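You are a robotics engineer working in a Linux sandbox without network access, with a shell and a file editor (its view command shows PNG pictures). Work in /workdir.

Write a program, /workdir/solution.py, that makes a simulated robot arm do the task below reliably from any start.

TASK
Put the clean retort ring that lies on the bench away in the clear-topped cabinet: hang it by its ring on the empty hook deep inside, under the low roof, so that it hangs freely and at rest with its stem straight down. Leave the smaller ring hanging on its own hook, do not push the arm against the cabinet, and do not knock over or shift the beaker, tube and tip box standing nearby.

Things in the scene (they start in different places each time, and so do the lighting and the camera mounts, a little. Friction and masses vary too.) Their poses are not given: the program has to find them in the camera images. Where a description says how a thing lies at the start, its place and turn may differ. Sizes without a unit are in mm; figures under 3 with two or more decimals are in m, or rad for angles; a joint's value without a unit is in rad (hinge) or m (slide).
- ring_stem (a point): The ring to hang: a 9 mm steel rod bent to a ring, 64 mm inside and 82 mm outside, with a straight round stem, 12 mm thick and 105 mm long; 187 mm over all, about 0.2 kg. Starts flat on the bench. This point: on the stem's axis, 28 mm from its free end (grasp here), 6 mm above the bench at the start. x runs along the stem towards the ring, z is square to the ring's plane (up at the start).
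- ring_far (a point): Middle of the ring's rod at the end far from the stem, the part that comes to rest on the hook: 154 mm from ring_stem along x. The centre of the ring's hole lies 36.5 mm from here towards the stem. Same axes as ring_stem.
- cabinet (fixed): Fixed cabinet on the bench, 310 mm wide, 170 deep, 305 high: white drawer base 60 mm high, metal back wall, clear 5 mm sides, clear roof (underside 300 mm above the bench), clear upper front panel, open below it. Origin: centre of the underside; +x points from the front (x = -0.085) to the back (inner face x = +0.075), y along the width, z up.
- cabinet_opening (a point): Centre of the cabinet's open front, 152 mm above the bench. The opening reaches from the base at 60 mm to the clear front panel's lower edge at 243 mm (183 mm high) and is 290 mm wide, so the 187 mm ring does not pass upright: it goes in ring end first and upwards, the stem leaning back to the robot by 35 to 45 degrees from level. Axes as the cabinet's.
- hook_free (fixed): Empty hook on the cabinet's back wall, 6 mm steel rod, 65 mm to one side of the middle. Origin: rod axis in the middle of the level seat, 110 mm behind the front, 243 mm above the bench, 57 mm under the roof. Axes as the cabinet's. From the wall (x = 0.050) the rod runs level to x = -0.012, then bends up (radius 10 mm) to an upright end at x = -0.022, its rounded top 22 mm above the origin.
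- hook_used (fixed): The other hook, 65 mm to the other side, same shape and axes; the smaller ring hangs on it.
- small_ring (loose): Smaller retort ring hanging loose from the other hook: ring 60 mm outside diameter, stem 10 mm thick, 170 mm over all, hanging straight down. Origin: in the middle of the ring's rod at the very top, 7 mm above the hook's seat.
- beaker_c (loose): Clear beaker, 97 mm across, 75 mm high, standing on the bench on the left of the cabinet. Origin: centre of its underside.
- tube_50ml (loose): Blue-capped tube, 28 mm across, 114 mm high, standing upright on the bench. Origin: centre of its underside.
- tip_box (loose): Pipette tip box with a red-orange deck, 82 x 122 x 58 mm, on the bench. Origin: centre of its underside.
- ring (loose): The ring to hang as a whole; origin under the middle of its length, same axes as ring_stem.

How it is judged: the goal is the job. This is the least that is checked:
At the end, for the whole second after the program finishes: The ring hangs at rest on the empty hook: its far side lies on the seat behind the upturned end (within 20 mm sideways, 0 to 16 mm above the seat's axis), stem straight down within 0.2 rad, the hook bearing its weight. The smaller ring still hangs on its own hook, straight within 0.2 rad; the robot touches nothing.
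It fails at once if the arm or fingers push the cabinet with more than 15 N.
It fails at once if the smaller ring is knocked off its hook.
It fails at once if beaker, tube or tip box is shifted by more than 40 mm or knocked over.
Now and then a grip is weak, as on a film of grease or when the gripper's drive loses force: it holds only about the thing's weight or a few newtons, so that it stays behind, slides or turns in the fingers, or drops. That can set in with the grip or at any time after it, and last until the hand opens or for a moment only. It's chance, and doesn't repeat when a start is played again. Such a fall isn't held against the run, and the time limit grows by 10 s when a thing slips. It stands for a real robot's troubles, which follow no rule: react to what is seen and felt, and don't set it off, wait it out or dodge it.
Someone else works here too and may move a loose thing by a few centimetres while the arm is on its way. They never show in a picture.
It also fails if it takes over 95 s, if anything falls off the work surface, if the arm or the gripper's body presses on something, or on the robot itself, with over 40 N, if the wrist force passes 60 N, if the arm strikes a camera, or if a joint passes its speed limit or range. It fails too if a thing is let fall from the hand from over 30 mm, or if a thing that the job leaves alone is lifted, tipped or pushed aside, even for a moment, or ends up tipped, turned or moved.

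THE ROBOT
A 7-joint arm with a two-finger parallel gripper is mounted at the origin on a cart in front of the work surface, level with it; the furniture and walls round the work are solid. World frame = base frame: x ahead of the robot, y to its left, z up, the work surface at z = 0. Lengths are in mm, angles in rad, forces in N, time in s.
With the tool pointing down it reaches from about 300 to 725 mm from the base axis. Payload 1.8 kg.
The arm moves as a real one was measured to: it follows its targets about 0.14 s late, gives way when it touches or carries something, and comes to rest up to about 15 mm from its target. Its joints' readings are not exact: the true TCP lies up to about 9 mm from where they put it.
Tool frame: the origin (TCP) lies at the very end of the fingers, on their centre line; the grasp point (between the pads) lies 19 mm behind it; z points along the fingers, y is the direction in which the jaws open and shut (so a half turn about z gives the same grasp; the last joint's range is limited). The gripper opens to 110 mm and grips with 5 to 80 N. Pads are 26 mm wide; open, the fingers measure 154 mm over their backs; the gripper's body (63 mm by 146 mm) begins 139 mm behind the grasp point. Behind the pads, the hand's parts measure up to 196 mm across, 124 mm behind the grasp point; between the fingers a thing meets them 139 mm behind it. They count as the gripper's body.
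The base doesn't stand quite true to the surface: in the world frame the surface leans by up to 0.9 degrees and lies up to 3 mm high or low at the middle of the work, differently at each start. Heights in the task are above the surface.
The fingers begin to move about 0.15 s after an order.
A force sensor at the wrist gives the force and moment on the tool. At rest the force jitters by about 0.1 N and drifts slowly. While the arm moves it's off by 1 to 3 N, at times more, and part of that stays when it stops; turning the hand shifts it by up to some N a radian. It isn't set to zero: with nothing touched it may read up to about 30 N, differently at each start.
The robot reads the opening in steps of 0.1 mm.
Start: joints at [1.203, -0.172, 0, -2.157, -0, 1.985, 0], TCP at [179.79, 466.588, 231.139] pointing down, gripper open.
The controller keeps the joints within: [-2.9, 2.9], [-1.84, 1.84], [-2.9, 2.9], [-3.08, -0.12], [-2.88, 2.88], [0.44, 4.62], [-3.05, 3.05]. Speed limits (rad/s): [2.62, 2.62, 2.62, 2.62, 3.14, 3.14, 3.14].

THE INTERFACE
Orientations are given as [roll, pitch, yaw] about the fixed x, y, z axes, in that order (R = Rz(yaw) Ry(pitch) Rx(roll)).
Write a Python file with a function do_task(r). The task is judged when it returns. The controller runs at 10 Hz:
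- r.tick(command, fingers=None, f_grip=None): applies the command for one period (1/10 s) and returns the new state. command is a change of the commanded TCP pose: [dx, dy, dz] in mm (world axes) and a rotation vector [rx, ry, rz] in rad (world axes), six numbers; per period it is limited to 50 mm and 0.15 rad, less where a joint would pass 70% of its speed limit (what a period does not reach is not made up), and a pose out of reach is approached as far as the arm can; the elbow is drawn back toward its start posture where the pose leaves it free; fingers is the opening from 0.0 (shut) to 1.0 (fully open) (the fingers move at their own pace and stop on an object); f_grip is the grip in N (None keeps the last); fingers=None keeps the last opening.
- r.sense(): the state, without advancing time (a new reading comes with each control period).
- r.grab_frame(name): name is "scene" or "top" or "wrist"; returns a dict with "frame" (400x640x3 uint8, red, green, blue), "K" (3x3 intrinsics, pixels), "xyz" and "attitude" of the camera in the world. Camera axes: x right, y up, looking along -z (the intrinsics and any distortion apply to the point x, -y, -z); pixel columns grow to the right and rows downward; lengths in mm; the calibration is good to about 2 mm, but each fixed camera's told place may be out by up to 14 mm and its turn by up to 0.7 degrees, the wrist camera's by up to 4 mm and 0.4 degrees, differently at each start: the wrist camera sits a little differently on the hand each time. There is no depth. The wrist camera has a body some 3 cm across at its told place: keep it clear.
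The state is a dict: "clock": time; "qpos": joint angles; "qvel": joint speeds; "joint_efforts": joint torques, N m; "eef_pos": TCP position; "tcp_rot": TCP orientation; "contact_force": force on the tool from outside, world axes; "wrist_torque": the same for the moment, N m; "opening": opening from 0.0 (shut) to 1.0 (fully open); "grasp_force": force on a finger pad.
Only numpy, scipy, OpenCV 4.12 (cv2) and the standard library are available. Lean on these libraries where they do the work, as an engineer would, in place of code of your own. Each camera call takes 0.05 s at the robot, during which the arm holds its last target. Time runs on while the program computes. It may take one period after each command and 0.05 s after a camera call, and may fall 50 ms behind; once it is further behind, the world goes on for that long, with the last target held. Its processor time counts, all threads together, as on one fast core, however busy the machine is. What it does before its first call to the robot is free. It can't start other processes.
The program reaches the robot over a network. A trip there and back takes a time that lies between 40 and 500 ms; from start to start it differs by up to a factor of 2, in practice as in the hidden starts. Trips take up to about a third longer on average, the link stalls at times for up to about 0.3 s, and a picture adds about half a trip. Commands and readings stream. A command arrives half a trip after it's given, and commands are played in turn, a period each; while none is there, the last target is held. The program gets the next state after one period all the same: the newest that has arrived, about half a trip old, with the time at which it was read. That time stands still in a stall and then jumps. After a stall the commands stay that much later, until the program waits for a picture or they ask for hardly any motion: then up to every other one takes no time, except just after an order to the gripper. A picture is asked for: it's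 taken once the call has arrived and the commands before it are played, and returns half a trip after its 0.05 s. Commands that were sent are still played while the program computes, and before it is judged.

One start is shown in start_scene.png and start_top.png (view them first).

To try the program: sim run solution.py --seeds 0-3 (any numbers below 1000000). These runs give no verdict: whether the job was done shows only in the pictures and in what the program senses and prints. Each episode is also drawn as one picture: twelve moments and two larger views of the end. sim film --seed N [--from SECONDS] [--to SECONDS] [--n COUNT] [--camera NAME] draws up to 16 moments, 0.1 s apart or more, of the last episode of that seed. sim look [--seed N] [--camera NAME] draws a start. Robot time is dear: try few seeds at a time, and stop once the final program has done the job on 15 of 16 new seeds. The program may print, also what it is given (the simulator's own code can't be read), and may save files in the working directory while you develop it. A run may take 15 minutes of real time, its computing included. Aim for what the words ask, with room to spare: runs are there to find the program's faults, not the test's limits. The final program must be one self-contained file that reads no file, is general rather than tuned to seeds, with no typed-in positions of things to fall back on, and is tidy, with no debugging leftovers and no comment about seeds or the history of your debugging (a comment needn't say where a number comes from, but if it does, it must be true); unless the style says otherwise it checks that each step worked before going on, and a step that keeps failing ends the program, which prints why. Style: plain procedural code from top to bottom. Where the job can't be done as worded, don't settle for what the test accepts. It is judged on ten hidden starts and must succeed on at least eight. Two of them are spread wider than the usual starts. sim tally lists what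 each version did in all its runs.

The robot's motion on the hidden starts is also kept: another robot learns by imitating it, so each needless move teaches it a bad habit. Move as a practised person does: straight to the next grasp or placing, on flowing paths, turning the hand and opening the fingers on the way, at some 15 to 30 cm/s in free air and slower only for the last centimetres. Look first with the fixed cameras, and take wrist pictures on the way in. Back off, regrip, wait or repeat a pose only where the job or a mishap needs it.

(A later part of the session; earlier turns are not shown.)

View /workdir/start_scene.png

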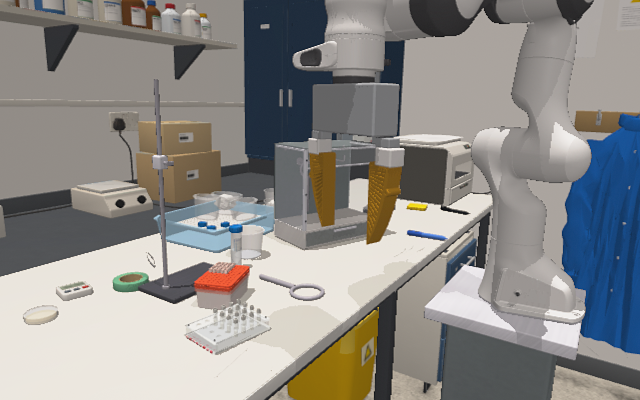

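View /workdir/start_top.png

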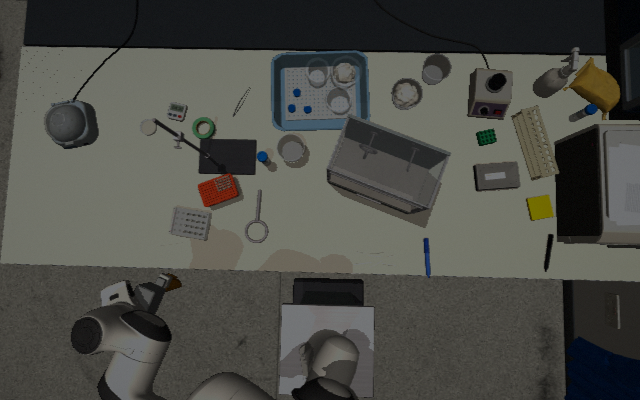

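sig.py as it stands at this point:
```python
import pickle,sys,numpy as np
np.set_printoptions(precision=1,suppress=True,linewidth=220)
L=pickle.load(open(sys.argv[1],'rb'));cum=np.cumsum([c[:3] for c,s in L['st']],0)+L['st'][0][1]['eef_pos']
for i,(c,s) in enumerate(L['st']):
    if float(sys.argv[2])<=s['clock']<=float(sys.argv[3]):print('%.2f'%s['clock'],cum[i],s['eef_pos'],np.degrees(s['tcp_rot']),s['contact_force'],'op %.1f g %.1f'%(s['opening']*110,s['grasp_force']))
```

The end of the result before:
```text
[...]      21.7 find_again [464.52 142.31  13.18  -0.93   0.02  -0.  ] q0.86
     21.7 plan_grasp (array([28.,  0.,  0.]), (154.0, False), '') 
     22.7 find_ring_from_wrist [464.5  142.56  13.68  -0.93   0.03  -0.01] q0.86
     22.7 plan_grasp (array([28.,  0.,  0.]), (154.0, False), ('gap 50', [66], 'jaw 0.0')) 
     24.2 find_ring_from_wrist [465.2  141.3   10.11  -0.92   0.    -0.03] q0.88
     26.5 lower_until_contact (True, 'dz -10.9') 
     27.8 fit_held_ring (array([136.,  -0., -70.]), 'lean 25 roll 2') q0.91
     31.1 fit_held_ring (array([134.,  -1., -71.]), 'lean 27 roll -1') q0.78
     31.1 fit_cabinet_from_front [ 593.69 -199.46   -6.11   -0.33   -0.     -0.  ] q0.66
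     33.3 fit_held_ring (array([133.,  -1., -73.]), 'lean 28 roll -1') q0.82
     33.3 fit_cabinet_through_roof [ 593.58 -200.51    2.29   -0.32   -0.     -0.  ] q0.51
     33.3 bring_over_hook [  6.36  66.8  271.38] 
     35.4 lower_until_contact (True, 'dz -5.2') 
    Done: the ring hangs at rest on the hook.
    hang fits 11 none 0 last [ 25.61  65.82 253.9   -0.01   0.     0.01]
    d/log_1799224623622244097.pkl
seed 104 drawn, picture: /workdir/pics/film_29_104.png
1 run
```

```bash
cd /workdir && export OMP_NUM_THREADS=1 OPENBLAS_NUM_THREADS=1; python3 sig.py d/log_1799224623622244097.pkl 18.2 20.4;  python3 sig.py d/log_1799224623622244097.pkl 31 35.6; cat far.py t5.py t6.py
```

```text
18.27 [370.5 265.3   5.1] [365.6 261.4  12.3] [179.6  27.7 -53.5] [ 0.4 -3.5  4.2] op 27.0 g 0.0
18.37 [370.5 265.3   3.1] [365.6 261.5  10.5] [179.6  27.7 -53.5] [ 0.5 -3.6  4.8] op 27.0 g 0.4
18.47 [370.5 265.3   1.1] [365.6 261.7   9.5] [179.6  27.7 -53.5] [ 0.4 -4.8  7.5] op 27.0 g 1.8
18.57 [370.5 265.3  -0.9] [365.8 261.7   9.6] [179.7  27.8 -53.5] [-0.2 -5.   7.1] op 27.0 g 1.7
18.67 [370.5 265.3  -2.9] [365.7 261.7   9.4] [179.8  27.9 -53.5] [ 0.3 -5.   8.3] op 27.0 g 2.2
18.77 [370.5 265.3  -2.9] [365.8 261.7   9.1] [179.8  28.  -53.4] [-0.6 -5.5 10. ] op 27.0 g 3.0
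18.87 [370.5 265.3  -2.9] [365.8 261.7   9. ] [179.9  28.1 -53.4] [-0.3 -5.6 11.1] op 27.0 g 3.4
18.97 [370.5 265.3  -2.9] [367.  262.7   9.1] [-179.9   28.1  -53.4] [ 1.4 -3.   8.9] op 11.0 g 4.0
19.05 [370.5 265.3  -2.9] [367.4 263.2   9.2] [-179.8   28.2  -53.4] [ 0.  -5.3 10.5] op 7.3 g 71.1
19.16 [370.6 265.2  -1.7] [367.4 263.1   9.2] [-179.8   28.2  -53.5] [-0.  -5.4 10.8] op 7.3 g 71.1
19.26 [370.8 264.8   3.3] [367.4 263.2   9.2] [-179.8   28.2  -53.5] [ 0.2 -5.5 10.7] op 7.3 g 71.1
19.37 [371.4 264.1  13.3] [367.5 263.2   9.2] [-179.8   28.3  -53.5] [ 0.  -5.5  9.9] op 7.3 g 71.1
19.47 [372.2 263.   26.9] [367.5 263.2   9.3] [-179.8   28.3  -53.5] [ 0.1 -4.8  8.2] op 7.3 g 71.1
19.54 [373.1 261.8  41.7] [367.8 263.3   9.4] [-179.7   28.3  -53.5] [-0.5 -4.7  7.4] op 7.3 g 71.1
19.66 [373.8 260.8  54.8] [368.4 263.7  10.4] [-179.7   28.4  -53.4] [-0.5 -4.3  3.7] op 7.3 g 70.6
19.75 [374.4 260.1  64. ] [369.3 263.6  13.4] [-179.7   28.5  -53.1] [-0.  -3.6  1.2] op 7.3 g 70.0
19.87 [374.6 259.8  68.4] [371.7 263.6  23.2] [-179.7   28.5  -52.8] [ 0.7 -4.7  3.3] op 5.2 g 8.2
19.95 [374.7 259.7  69.4] [374.2 264.1  34.5] [-179.5   28.6  -52.7] [ 0.1 -4.2  2.8] op 0.9 g 0.0
20.38 [374.7 259.7  69.4] [379.4 265.1  65.8] [-178.4   28.7  -52.3] [ 0.6 -3.4  3.9] op 0.5 g 0.0
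31.08 [474.  -92.1 112.7] [450.7 -78.9 121.1] [-179.4  -20.8  -16.9] [-0.4 -3.8  2. ] op 3.5 g 70.0
31.57 [475.1 -92.3 112.6] [463.5 -85.8 104.4] [179.8 -22.4 -17.2] [ 0.6 -3.9  2.2] op 3.5 g 70.0
31.68 [477.7 -92.9 117.1] [464.3 -85.9 105.1] [179.8 -22.5 -17.2] [ 0.8 -3.7  2.1] op 3.5 g 70.0
31.76 [484.2 -95.3 121.7] [464.7 -86.  105.5] [179.8 -22.5 -17.2] [ 0.6 -3.7  2. ] op 3.5 g 70.0
31.88 [493.  -98.8 126.7] [466.5 -86.5 107.3] [179.8 -22.7 -17.3] [ 0.6 -3.4  1.3] op 3.5 g 70.0
31.98 [ 500.7 -102.1  131.8] [470.  -87.8 110.8] [179.8 -23.  -17.3] [ 0.4 -3.2  1.5] op 3.5 g 70.0
32.08 [ 505.3 -104.   136.9] [475.5 -90.5 116.4] [179.7 -23.4 -17.4] [ 0.3 -4.2  2.5] op 3.5 g 70.0
32.17 [ 506.9 -104.5  141.8] [482.1 -93.8 122.2] [179.7 -23.6 -17.8] [ 0.5 -4.   2.6] op 3.5 g 70.0
32.28 [ 508.4 -104.5  148.5] [490.  -97.9 128.6] [179.8 -23.8 -18.5] [ 0.2 -5.   2.6] op 3.5 g 70.0
32.36 [ 511.2 -105.   154.8] [ 494.4 -100.1  132.2] [179.8 -23.8 -18.9] [-0.  -4.7  2. ] op 3.5 g 70.0
32.47 [ 515.5 -106.   159.3] [ 498.5 -101.8  136.6] [179.8 -23.6 -19.2] [ 0.8 -3.2  1.7] op 3.5 g 70.0
32.58 [ 520.6 -107.4  161.2] [ 501.7 -102.8  141.7] [179.8 -23.3 -19.3] [-0.  -3.9  1.8] op 3.5 g 70.0
32.67 [ 526.1 -108.9  161. ] [ 504.4 -103.5  145.7] [179.8 -23.3 -19.2] [-0.1 -4.   1.7] op 3.5 g 70.0
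32.78 [ 531.4 -110.5  160.5] [ 509.  -104.6  151.8] [179.8 -23.5 -19.1] [ 0.5 -3.2  1.9] op 3.5 g 70.0
32.87 [ 536.1 -111.9  160.1] [ 512.6 -105.2  155.4] [179.9 -23.7 -19.1] [ 0.5 -4.2  3.5] op 3.5 g 70.0
32.98 [ 540.5 -113.2  160. ] [ 517.1 -105.9  157.6] [179.9 -23.9 -18.9] [ 0.8 -4.3  2.1] op 3.5 g 70.0
33.08 [ 543.8 -114.3  159.9] [ 520.5 -106.5  157. ] [179.9 -23.8 -18.9] [ 0.1 -4.3  1.8] op 3.5 g 70.0
33.17 [ 545.1 -114.9  160. ] [ 523.8 -107.2  155.7] [179.9 -23.6 -18.8] [ 0.9 -4.2  2. ] op 3.5 g 70.0
33.27 [ 545.3 -115.1  160.4] [ 527.8 -108.2  154.7] [179.8 -23.5 -18.8] [ 0.3 -4.3  2. ] op 3.5 g 70.0
33.66 [ 545.5 -115.4  160.7] [ 535.1 -111.1  152.9] [179.7 -23.5 -18.7] [ 0.7 -3.7  2. ] op 3.5 g 70.0
33.75 [ 546.4 -115.9  160.5] [ 535.1 -111.1  153. ] [179.7 -23.5 -18.7] [ 0.5 -3.8  2. ] op 3.5 g 70.0
33.86 [ 548.7 -117.1  159.1] [ 535.3 -111.1  153.1] [179.7 -23.5 -18.7] [ 0.6 -3.6  2.4] op 3.5 g 70.0
33.96 [ 551.4 -118.3  156.5] [ 536.1 -111.3  153.7] [179.8 -23.7 -18.7] [ 0.5 -3.7  1.9] op 3.5 g 70.0
34.06 [ 553.5 -119.3  153.2] [ 537.7 -112.   154.5] [179.8 -24.  -18.6] [ 0.4 -3.5  2.2] op 3.5 g 70.0
34.16 [ 554.8 -119.8  149.4] [ 540.4 -113.1  154.6] [179.9 -24.5 -18.6] [-0.  -3.7  1.8] op 3.5 g 70.0
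34.26 [ 555.7 -120.1  145.6] [ 543.4 -114.2  153.3] [-180.   -24.9  -18.7] [ 0.8 -4.   2.6] op 3.5 g 70.0
34.34 [ 556.5 -120.6  141.9] [ 546.4 -115.   151.4] [-179.9  -25.3  -18.7] [ 1.1 -4.1  2.4] op 3.5 g 70.0
34.46 [ 556.8 -120.9  138.7] [ 550.  -115.6  147.3] [-179.7  -25.9  -18.7] [ 0.6 -3.8  2.3] op 3.5 g 70.0
34.55 [ 556.6 -121.2  136.1] [ 551.8 -115.7  143.2] [-179.6  -26.3  -18.7] [ 0.6 -3.4  1.4] op 3.5 g 70.0
34.62 [ 556.  -121.5  134.1] [ 552.5 -116.1  139.8] [-179.7  -26.6  -18.4] [ 1.2 -3.6  1.6] op 3.5 g 70.0
34.75 [ 556.  -121.5  132.3] [ 552.6 -117.1  134.5] [-179.9  -27.   -17.9] [ 0.8 -4.3  2.2] op 3.5 g 70.0
34.85 [ 556.  -121.5  130.5] [ 552.2 -117.9  131.3] [179.9 -27.1 -17.8] [ 0.8 -4.2  1.8] op 3.5 g 70.0
34.95 [ 556.  -121.5  128.7] [ 552.2 -118.3  129.6] [179.9 -27.3 -17.7] [ 1.2 -4.   2.2] op 3.5 g 70.0
35.06 [ 556.  -121.5  126.9] [ 552.8 -118.5  129. ] [179.8 -27.5 -17.7] [ 0.7 -3.6  3. ] op 3.5 g 70.0
35.16 [ 556.  -121.5  125.1] [ 553.3 -118.7  128.6] [179.8 -27.6 -17.7] [ 0.9 -3.6  3.1] op 3.5 g 70.0
35.25 [ 556.  -121.5  123.3] [ 553.9 -118.9  128.1] [179.8 -27.7 -17.7] [ 1.  -4.   3.2] op 3.5 g 70.0
35.36 [ 556.  -121.5  121.5] [ 554.7 -119.2  127.3] [179.8 -27.9 -17.7] [ 1.  -3.7  3.5] op 3.5 g 70.0
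35.36 [ 556.  -121.5  121.5] [ 554.7 -119.2  127.3] [179.8 -27.9 -17.7] [ 1.  -3.7  3.5] op 3.5 g 70.0
35.55 [ 556.  -121.5  121.5] [ 556.3 -119.7  126. ] [179.8 -28.2 -17.7] [ 1.6 -4.2  4.2] op 3.5 g 70.0
import pickle,sys
from solution import *
np.set_printoptions(precision=0,suppress=True,linewidth=220)
for p in sys.argv[1:]:
    L=pickle.load(open(p,'rb'));ev=L['ev']
    k=[i for i,e in enumerate(ev) if e[0]=='fit_cabinet_through_roof' and e[2] is not None]
    if not k:continue
    k=k[-1];cab=ev[k][2];held=ev[k-1][2];n=L['shots'][ev[k][1]][4];n0=L['shots'][ev[k][1]-1][4]
    P=np.array([measured_pose(s,0) for c,s in L['st'][n0-25:n+26]]);F=(np.linalg.inv(cab)@tool_frame(P)@held)[:,:3,3]
    print(p,'hand gap %.0f ring gap %.0f'%(clearance(P,SHUT_HAND,cab).min(),clearance(P,with_ring(held)[len(SHUT_HAND):],cab).min()),'tip gap %.1f'%(np.hypot(F[:,0]-3,F[:,2]-262).min()-7.5),'y %.1f'%F[-1,1],'at pic',(np.linalg.inv(cab)@make_view(L['shots'][ev[k][1]][2])['T']@np.linalg.inv(EYE)@held)[:3,3])
    print('  ',' '.join('%.0f/%.0f'%(f[0],f[2]) for f in F[24::2]))
import solution as S,time,pickle,glob,cv2,numpy as np
from solution import *
np.set_printoptions(precision=2,suppress=True,linewidth=200)
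Q=[];_s=S.refine
def spy(*a,**k):
    r=_s(*a,**k);Q.append(round(float(r[1]),2));return r
S.refine=spy
def V(f):
    v=make_view(f);v['tool']=v['T']@np.linalg.inv(EYE);return v
o=[]
for p in sorted(glob.glob('d/log_*')):
    L=pickle.load(open(p,'rb'));sh=L['shots']
    if sh[0][1]!='top':continue
    top=make_view(sh[0][2]);ring=find_ring_from_top(top,[0.]);cab=find_cabinet(top)[0];v=V(sh[1][2]);ring=find_ring_from_wrist(v,ring)
    S.OPENING=sh[1][3]['opening']*110;j=jaw_offset(v);S.OPENING=27.;Q.clear();t=time.time();N=find_neighbours(v,ring);t1=time.time()
    s=sh[1][3];arm=dict(pose=measured_pose(s,s['qpos'][0]-s['qpos'][6]),state=s);st,yaw=plan_grasp(arm,ring,cab,N,True);t2=time.time()
    print(p[-10:],'jaw %.1f'%j,Q,[round(n[1]) for n in N],(np.array(st[:3])/DEG).round(),st[3:],'gap %.1f'%neighbour_gap(between(grasp_poses(ring,st,yaw)[1:],3),N),'plain %.1f'%neighbour_gap(between(grasp_poses(ring,GRASP_STYLES[0][0],yaw)[1:],3),N),'%.2f %.2f'%(t1-t,t2-t1))
    w=v['image'][...,::-1].copy()
    for tr,z in N:
        for q in project(v,np.c_[tr.data,np.full(tr.n,z)])[0][::7]:cv2.circle(w,tuple(np.rint(q).astype(int)),0,(0,255,0))
    o.append(w)
    if 'ev' in L:
        last=None
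        for e in [e for e in L['ev'] if e[0]=='fit_hanging_ring'][:14]:
            Q.clear();t=time.time();last=fit_hanging_ring(V(sh[e[1]][2]),e[3][0],e[3][1],last);print('    ',pose_of(last@frame([0,0,0,0,0,-np.pi/2])),apply(last,[[-182,0,0]]),Q,'%.2f'%(time.time()-t))
o+=[o[0]*0]*(len(o)%2);cv2.imwrite('m.png',np.vstack([np.hstack(o[i:i+2]) for i in range(0,len(o),2)]))
import solution as S,time,pickle,glob,cv2,numpy as np
from solution import *
np.set_printoptions(precision=2,suppress=True,linewidth=200)
Q=[];_s=S.refine
def spy(*a,**k):
    r=_s(*a,**k);Q.append(round(float(r[1]),2));return r
S.refine=spy
for p in sorted(glob.glob('d/log_*'))[-7:]:
    L=pickle.load(open(p,'rb'));print(p)
    for e in [e for e in L['ev'] if e[0]=='find_ring_from_wrist'][:6]:
        Q.clear();t=time.time();r=find_ring_from_wrist(make_view(L['shots'][e[1]][2]),*e[3]);print(None if e[2] is None else pose_of(e[2]),pose_of(r),Q,'%.2f'%(time.time()-t))
```

```bash
cd /workdir && export OMP_NUM_THREADS=1 OPENBLAS_NUM_THREADS=1; python3 sig.py d/log_1799224623622244097.pkl 26.2 31; cat > op.py <<'E'
import pickle,sys,numpy as np
for p in sys.argv[1:]:
    L=pickle.load(open(p,'rb'));S=[s for c,s in L['st']]
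    g=np.array([s['grasp_force']>40 for s in S]);op=np.array([s['opening']*110 for s in S]);fz=np.array([s['contact_force'][2] for s in S])
    st=np.flatnonzero(g[1:]&~g[:-1])+1
    for k in st:
        e=k
        while e<len(g) and g[e]:e+=1
        print(p[-13:-4],'t %.1f-%.1f'%(S[k]['clock'],S[e-1]['clock']),'press %.1f'%(fz[k-2]-np.median(fz[k-25:k-12])),'op',op[k+1:e:max((e-k)//10,1)].round(1),'rot',np.degrees(S[k]['tcp_rot']).round(1))
E
python3 op.py $(ls d/log_* | tail -24)
```

```text
26.20 [375.7 266.1   3.9] [370.6 261.8  10.8] [179.6  27.8 -53. ] [ 0.7 -3.8  3.9] op 27.0 g 0.1
26.29 [375.7 266.1   1.9] [370.5 261.9   9.1] [179.6  27.8 -53. ] [ 0.5 -3.6  5.2] op 27.0 g 0.8
26.40 [375.7 266.1  -0.1] [370.6 262.1   8.3] [179.7  27.8 -53. ] [ 0.4 -4.2  6.5] op 27.0 g 1.5
26.48 [375.7 266.1  -2.1] [370.7 262.2   8.2] [179.7  27.9 -53. ] [ 0.2 -4.1  6.7] op 27.0 g 1.6
26.60 [375.7 266.1  -4.1] [370.8 262.2   7.8] [179.8  28.  -53. ] [ 0.2 -4.8  8.1] op 27.0 g 2.1
26.70 [375.7 266.1  -4.1] [370.8 262.3   7.2] [179.8  28.  -52.9] [ 0.1 -4.7  9.4] op 27.0 g 2.8
26.77 [375.7 266.1  -4.1] [370.8 262.3   7. ] [179.9  28.1 -52.9] [ 0.  -5.2 10.3] op 27.0 g 3.2
26.90 [375.7 266.1  -4.1] [371.9 263.2   7. ] [-179.9   28.2  -52.9] [ 1.3 -3.3 10. ] op 7.9 g 29.5
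26.99 [375.7 266.   -2.9] [372.2 263.5   7.2] [-179.9   28.2  -52.9] [-0.8 -5.5 12.5] op 3.6 g 70.9
27.10 [376.  265.6   2.1] [372.2 263.5   7.2] [-179.8   28.2  -53. ] [-0.8 -5.5 11.1] op 3.6 g 70.9
27.18 [376.6 264.8  12.1] [372.2 263.5   7.3] [-179.8   28.2  -53. ] [-0.5 -5.5 10.2] op 3.6 g 70.8
27.29 [377.4 263.8  25.8] [372.3 263.6   7.3] [-179.8   28.3  -53. ] [-0.3 -4.6  8.7] op 3.6 g 70.8
27.39 [378.2 262.7  40.6] [372.9 263.9   7.8] [-179.8   28.3  -52.9] [-0.6 -4.6  6.7] op 3.5 g 71.0
27.49 [379.  261.7  54.2] [373.8 264.8   9.5] [-179.7   28.4  -52.9] [-0.3 -3.6  3.7] op 3.5 g 70.4
27.59 [379.6 260.9  63.9] [375.2 265.1  14.2] [-179.6   28.6  -52.5] [-0.7 -3.   1.6] op 3.5 g 70.0
27.69 [379.8 260.5  68.8] [377.1 265.3  23.6] [-179.5   28.8  -52.3] [ 1.7 -3.   1.7] op 3.5 g 70.0
27.80 [379.9 260.5  70. ] [379.6 265.6  37.7] [-179.4   28.9  -52.1] [ 2.  -3.4  0.9] op 3.5 g 70.0
28.18 [379.9 260.5  70.8] [383.  266.2  62.9] [-178.6   28.8  -51.8] [ 0.5 -4.1  1.4] op 3.5 g 70.0
28.28 [378.3 258.6  74.2] [382.8 266.1  62.9] [-178.6   28.8  -51.8] [ 0.4 -3.6  2.1] op 3.5 g 70.0
28.38 [377.1 257.2  81.1] [382.7 265.6  62.7] [-178.7   28.7  -51.9] [ 0.6 -3.7  1.8] op 3.5 g 70.0
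28.47 [376.3 256.3  91.1] [382.4 263.5  62.1] [-179.1   28.4  -52.1] [ 0.7 -3.1  1.5] op 3.5 g 70.0
28.58 [375.7 256.1 102.3] [382.2 259.   63.1] [179.9  27.1 -52.5] [ 0.5 -4.1  0.3] op 3.5 g 70.0
28.66 [375.4 256.4 112.9] [382.6 256.6  66.8] [179.3  25.6 -52.7] [ 0.3 -4.3  0.2] op 3.5 g 70.0
28.77 [374.3 253.2 122.2] [383.8 255.9  77.8] [178.7  22.2 -52.9] [ 1.9 -3.4  0.3] op 3.5 g 70.0
28.86 [372.3 242.3 129.1] [383.6 257.9  88.6] [178.6  19.6 -52.9] [ 1.3 -2.4  2.3] op 3.5 g 70.0
28.98 [369.9 222.7 132.3] [381.3 261.4 105.5] [178.9  15.9 -52.5] [ 1.1 -2.4  2.9] op 3.5 g 70.0
29.08 [367.9 197.2 133.6] [379.  259.3 116.4] [179.4  13.2 -51.6] [-0.3 -3.1  3.9] op 3.5 g 70.0
29.18 [366.3 170.6 133.5] [377.2 249.6 123.5] [179.8  11.  -50.3] [ 0.6 -1.8  2.7] op 3.5 g 70.0
29.28 [364.7 144.8 134. ] [375.7 231.7 126.6] [180.    9.2 -49. ] [ 1.3 -0.7  3. ] op 3.5 g 70.0
29.38 [363.  119.6 135.1] [374.1 207.4 127. ] [-180.     8.   -46.9] [ 1.7 -1.9  1.4] op 3.5 g 70.0
29.47 [360.9  93.1 136.8] [373.1 183.8 126.4] [180.    7.3 -44.9] [ 0.4 -4.   1.4] op 3.5 g 70.0
29.58 [358.9  67.8 138.5] [371.9 149.7 125.8] [179.9   6.4 -42. ] [ 0.4 -6.2  2. ] op 3.5 g 70.0
29.68 [356.7  42.6 140.3] [370.4 122.8 126.3] [179.8   5.8 -39.4] [ 2.6 -4.8  1.2] op 3.5 g 70.0
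29.77 [354.6  17.7 142.1] [368.6  99.2 127.6] [179.8   5.1 -36.7] [ 0.8 -4.7  1.3] op 3.5 g 70.0
29.88 [353.1  -7.4 143.6] [366.3  71.6 129.8] [179.9   4.3 -33.4] [ 1.6 -4.   1.4] op 3.5 g 70.0
29.98 [354.2 -28.9 144.2] [364.2  48.2 131.9] [180.    3.6 -30.5] [ 0.2 -4.1  1. ] op 3.5 g 70.0
30.05 [360.  -45.  143.3] [362.5  29.  133.6] [-179.9    2.9  -28.2] [ 2.  -4.8  4.1] op 3.5 g 70.0
30.15 [370.9 -54.7 141. ] [360.2   3.7 135.6] [-179.8    2.1  -25.3] [ 0.9 -3.5  1.1] op 3.5 g 70.0
30.25 [385.  -60.5 137.7] [357.9 -19.1 137.2] [-179.7    1.3  -22.8] [-0.4 -5.   2.4] op 3.5 g 70.0
30.38 [400.4 -65.3 134. ] [362.9 -41.7 137.8] [-179.4   -0.9  -20.6] [ 1.5 -4.   3.2] op 3.5 g 70.0
30.48 [415.3 -69.2 130.2] [373.  -52.  136.3] [-179.1   -3.5  -19.7] [ 0.8 -2.8  1.4] op 3.5 g 70.0
30.58 [429.8 -74.1 126.5] [385.9 -57.3 134. ] [-178.8   -6.5  -19.2] [-0.1 -3.8  2.5] op 3.5 g 70.0
30.68 [444.1 -79.4 122.8] [399.2 -60.1 132.1] [-178.6   -9.7  -18.7] [-0.9 -3.   1.9] op 3.5 g 70.0
30.78 [457.4 -84.8 119.1] [412.4 -62.8 130.2] [-178.5  -12.8  -18. ] [ 0.3 -3.8  2.8] op 3.5 g 70.0
30.88 [467.4 -89.  115.9] [425.7 -67.1 127.8] [-178.6  -15.8  -17.4] [ 0.5 -2.8  1.8] op 3.5 g 70.0
30.98 [472.7 -91.5 113.8] [437.8 -72.4 125.1] [-179.   -18.3  -17.1] [-0.5 -4.9  2.3] op 3.5 g 70.0
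441229034 t 5.8-20.6 press 4.4 op [6.7 6.7 6.7 6.7 6.7 6.7 6.7 6.7 6.7 6.7 6.7] rot [-179.7   27.8  147.7]
Traceback (most recent call last):
  File "/workdir/op.py", line 3, in <module>
    L=pickle.load(open(p,'rb'));S=[s for c,s in L['st']]
                                         ^^^
ValueError: too many values to unpack (expected 2)
```

```bash
cd /workdir && export OMP_NUM_THREADS=1 OPENBLAS_NUM_THREADS=1; for f in $(ls d/log_* | tail -23); do python3 op.py $f 2>/dev/null; done; ls *.py; cat x1.py | tail -60
```

```text
411183899 t 6.8-17.0 press 3.2 op [6.8 6.7 6.7 6.7 6.7 6.7 6.7 6.7 6.7 6.7 6.7] rot [179.9  28.2  63.6]
344498010 t 7.3-18.0 press 6.9 op [6.8 6.8 6.8 6.8 6.8 6.8 6.8 6.8 6.8 6.8 6.8] rot [179.7  28.4 117.9]
490808112 t 7.6-7.7 press 3.0 op [5.] rot [-178.9   28.5 -104.1]
490808112 t 15.7-17.2 press 3.3 op [2.  1.8 1.8 1.8 1.8 1.8 1.8 2.  2.  2.  2. ] rot [-179.4   28.2 -106.1]
490808112 t 23.6-24.9 press 3.9 op [2.  1.8 1.8 1.8 1.8 1.8 1.8 1.8 1.8 1.8 1.8 1.8 1.8] rot [-179.6   28.1 -106.6]
490808112 t 31.3-32.6 press 3.9 op [2.  1.8 1.8 1.8 1.8 1.8 1.8 1.8 1.8 1.8 1.8 1.8 1.8] rot [-179.5   28.2 -106.9]
490808112 t 39.1-40.5 press 3.9 op [2.  2.  2.  2.  2.  1.8 1.8 1.8 1.8 1.8 1.8] rot [-179.6   28.1 -106.6]
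909677205 t 7.6-9.4 press 7.0 op [6.8 6.8 6.8 6.8 6.8 6.8 6.8 6.8 6.8 6.8 6.8 6.8 6.8] rot [179.6  28.5 157.8]
909677205 t 16.9-18.1 press 5.8 op [2.3 2.3 2.3 2.3 2.3 2.3 2.3 2.3 2.3 2.3 2.3 2.3 2.3] rot [179.3  28.3 158.5]
909677205 t 25.3-25.4 press 6.1 op [2.2] rot [179.4  28.4 160.1]
909677205 t 34.0-35.6 press 6.1 op [2.3 2.3 2.3 2.3 2.3 2.3 2.3 2.3 2.3 2.3 2.3] rot [179.4  28.5 151.8]
909677205 t 42.4-44.0 press 6.1 op [2.3 2.3 2.3 2.3 2.3 2.3 2.3 2.2 2.2 2.2 2.2] rot [179.4  28.4 153.8]
243427605 t 7.6-18.1 press 8.7 op [7. 7. 7. 7. 7. 7. 7. 7. 7. 7. 7.] rot [ 169.1   24.2 -113.4]
441967578 t 8.0-18.2 press 7.1 op [6.8 6.8 6.8 6.8 6.8 6.8 6.8 6.8 6.8 6.8] rot [-162.7   23.2 -116.1]
335732553 t 16.5-27.6 press 7.6 op [7.2 7.2 7.2 7.2 7.2 7.2 7.2 7.2 7.2 7.2 7.2] rot [-175.    28.3  158.4]
823204898 t 7.9-18.3 press 10.8 op [7.4 7.3 7.3 7.3 7.3 7.3 7.3 7.3 7.3 7.3 7.3] rot [ 179.4   24.5 -173. ]
655765387 t 6.5-6.7 press 9.2 op [7.3] rot [179.2  27.9 172.1]
655765387 t 10.3-10.3 press 9.2 op [] rot [-179.8   11.6  172.3]
655765387 t 17.1-17.2 press 8.5 op [7.3 5.4] rot [179.4  28.5 174.9]
655765387 t 17.8-28.2 press 3.2 op [1.7 1.6 1.6 1.6 1.6 1.6 1.6 1.6 1.6 1.6 1.6] rot [179.2  28.4 174.1]
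807691927 t 6.8-9.4 press 6.8 op [7.3 7.3 7.3 7.2 7.2 7.2 7.2 7.2 7.2 7.2 7.2 7.2] rot [179.7  28.6  59.3]
353276328 t 6.3-12.6 press 7.8 op [7.4 7.3 7.3 7.3 7.3 7.3 7.3 7.3 7.3 7.3 7.3 7.3] rot [179.9  28.6  86.5]
353276328 t 13.1-15.8 press 1.1 op [7.5 7.4 7.4 7.5 7.5 7.5 7.5 7.5 7.5 7.5 7.6 9.9] rot [179.9 -23.4 -11.7]
343680579 t 6.8-9.4 press 6.5 op [7.3 7.3 7.3 7.2 7.2 7.2 7.2 7.2 7.2 7.2 7.2 7.2] rot [179.7  28.5  59.3]
032729785 t 6.3-12.6 press 7.2 op [7.3 7.3 7.3 7.3 7.3 7.3 7.3 7.3 7.3 7.3 7.3 7.3] rot [179.9  28.6  86.5]
032729785 t 13.4-14.9 press 0.6 op [7.4 7.4 7.4 7.4 7.4 7.4 7.4 7.4 7.4 7.4 7.4 7.4 7.4 7.4 7.4] rot [-180.   -21.2  -11.7]
275342981 t 7.0-10.4 press 4.9 op [7.3 7.2 7.2 7.2 7.2 7.2 7.2 7.2 7.2 7.2 7.2] rot [179.9  28.6  77.3]
275342981 t 17.3-25.5 press 8.2 op [7.6 7.6 7.6 7.6 7.6 7.6 7.6 7.6 7.6 7.6 7.6] rot [179.8  20.2  12.7]
902789588 t 7.0-13.1 press 7.2 op [7.2 7.2 7.2 7.2 7.2 7.2 7.2 7.2 7.2 7.2 7.2] rot [179.7  28.5 152.9]
991814078 t 7.4-16.9 press 9.2 op [6.9 6.8 6.8 6.8 6.8 6.8 6.8 6.8 6.8 6.8 6.8] rot [162.4  27.1  62.9]
281400095 t 7.5-18.6 press 12.4 op [7.3 7.3 7.3 7.3 7.3 7.3 7.3 7.3 7.3 7.3 7.3] rot [ 178.6   28.2 -178.7]
519729407 t 8.2-18.6 press 6.8 op [7.3 7.2 7.2 7.2 7.2 7.2 7.2 7.2 7.2 7.2 7.2] rot [-179.6   28.6 -134.5]
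669210941 t 7.0-17.1 press 6.6 op [7.4 7.3 7.3 7.3 7.3 7.3 7.3 7.3 7.3 7.3 7.3] rot [-179.2   28.6   -4.7]
305147301 t 6.8-9.4 press 7.0 op [7.3 7.3 7.3 7.2 7.2 7.2 7.2 7.2 7.2 7.2 7.2 7.2] rot [179.7  28.5  59.2]
065134781 t 6.8-9.0 press 6.7 op [7.3 7.3 7.3 7.2 7.2 7.2 7.2 7.2 7.2 7.2] rot [179.7  28.5  59.2]
065134781 t 20.5-29.7 press 7.0 op [7.3 7.3 7.3 7.3 7.3 7.3 7.3 7.3 7.3 7.3 7.3] rot [179.8  28.4  46.8]
622244097 t 6.7-8.6 press 5.9 op [7.3 7.3 7.3 7.3 7.3 7.3 7.3 7.3 7.3 7.3 7.3 7.3 7.3 7.3 7.3 7.3] rot [-179.9   28.3  -57.6]
622244097 t 19.1-19.8 press 7.2 op [7.3 7.3 7.3 7.3 7.3 7.3 7.3] rot [-179.8   28.2  -53.4]
622244097 t 27.0-35.6 press 6.5 op [3.6 3.5 3.5 3.5 3.5 3.5 3.5 3.5 3.5 3.5 3.5] rot [-179.9   28.2  -52.9]
b1.py
bak1.py
dev.py
dump.py
e1.py
e2.py
e3.py
e4.py
far.py
harness.py
k2.py
k3.py
k4.py
k5.py
k6.py
kin.py
mot.py
op.py
per.py
show.py
sig.py
solution.py
t1.py
t2.py
t3.py
t4.py
t5.py
t6.py
t7.py
t8.py
trk.py
v1.py
x1.py


def do_job(r, arm):
    view = look(r, arm, 'top')
    cabinet, side = find_cabinet(view)
    ring = find_ring_from_top(view, [0.0])
    if ring is None:
        raise Failed('the ring was not found in the top picture')
    spot = None
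    for _ in range(5):
        held, ring = pick(r, arm, ring, cabinet)
        if spot is None:        # a free place on the bench, and the bench's height as the hand finds it
            spot = ring
            cabinet[2, 3] = spot[2, 3] - STEM_ROD
        for _ in range(3):
            if not fit_to_hang(arm, held):
                break
            seated, held, cabinet = hook_on(r, arm, held, cabinet, side)
            if seated and let_go(r, arm, cabinet, side):
                return
            back_out(r, arm, cabinet)
            held = None if held is None else check_held(r, arm, look(r, arm), held)
        print('The ring is not hung yet: it has to be gripped anew.')
        if held is not None:
            set_down(r, arm, held, spot, cabinet)
        ring = find_again(r, arm, cabinet, spot)
    raise Failed('five grips in a row did not get the ring onto the hook')


def do_task(r):
    state = r.sense()
    home = measured_pose(state, state['qpos'][0])
    arm = dict(state=state, home=home, pose=home, trim=np.zeros(6), history=[np.r_[home, home]] * 9,
               deadline=state['clock'] + TIME_LIMIT)
    try:
        do_job(r, arm)
        print('Done: the ring hangs at rest on the hook.')
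    except Failed as reason:
        print('Stopped:', reason)
np.set_printoptions(precision=1,suppress=True,linewidth=200)
def do_job(r,arm):
    view=look(r,arm,'top');cab,side=find_cabinet(view);ring=find_ring_from_top(view,[0.])
    style,yaw=plan_grasp(arm,ring,cab);move(r,arm,route(arm['pose'],grasp_poses(ring,style,yaw)[0],OPEN_HAND,cab),opening=26)
    for lean,roll,press,grip in TESTS:
        style=(lean*DEG,roll*DEG,0,154,True)
        ring=find_ring_from_wrist(look(r,arm),apply(ring,[[-90,0,0]])[0],[3.])
        hv,nr,g=grasp_poses(ring,style,yaw);move(r,arm,[(nr,170)])
        hs=[];fs=[]
        for p in trajectory(arm['pose'],[(raised(g,16),60),(raised(g,5),40),(raised(g,-30),20)]):
            s=step(r,arm,p,trim=p[2]>g[2]+2);hs.append(s['eef_pos'][2]);fs.append(s['contact_force'][2])
            if hs[-1]<g[2]+8 and p[2]+arm['trim'][2]<hs[-1]-press:break
        f0=np.median(fs[:6]);wait(r,arm,1,opening=0,grip=grip);o=[]
        for k in range(9):wait(r,arm,1);s=arm['state'];o.append((s['eef_pos'][2]-ring[2,3],s['contact_force'][2]-f0,s['opening']*110))
        print('TEST',lean,roll,press,grip);print(np.array(o).T[:,3:])
        base=arm['pose'].copy()
        for p in trajectory(base,[(raised(g,22),150),(raised(g,50),260),(raised(g,20),260)]):step(r,arm,p,trim=False)
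        v=look(r,arm);h=fit_held_ring(v,ring_in_tool(style[0],style[1],154)) if stem_between_fingers(arm) else None
        print('  after',round(arm['state']['opening']*110,1),None if h is None else (h[:3,3],round(lean_of(h)/DEG,1),'depth %.1f'%-(h[2,3]+h[0,3]*np.tan(lean_of(h)))))
        move(r,arm,[(raised(g,1),60)]);wait(r,arm,4,opening=26);move(r,arm,[(nr,150)])
TESTS=[(28,0,14,80),(28,0,14,40),(28,0,9,80),(28,0,20,60),(28,10,14,60),(28,-10,14,60),(28,16,16,60),(20,0,12,60),(0,0,12,60),(28,0,14,25)]
```

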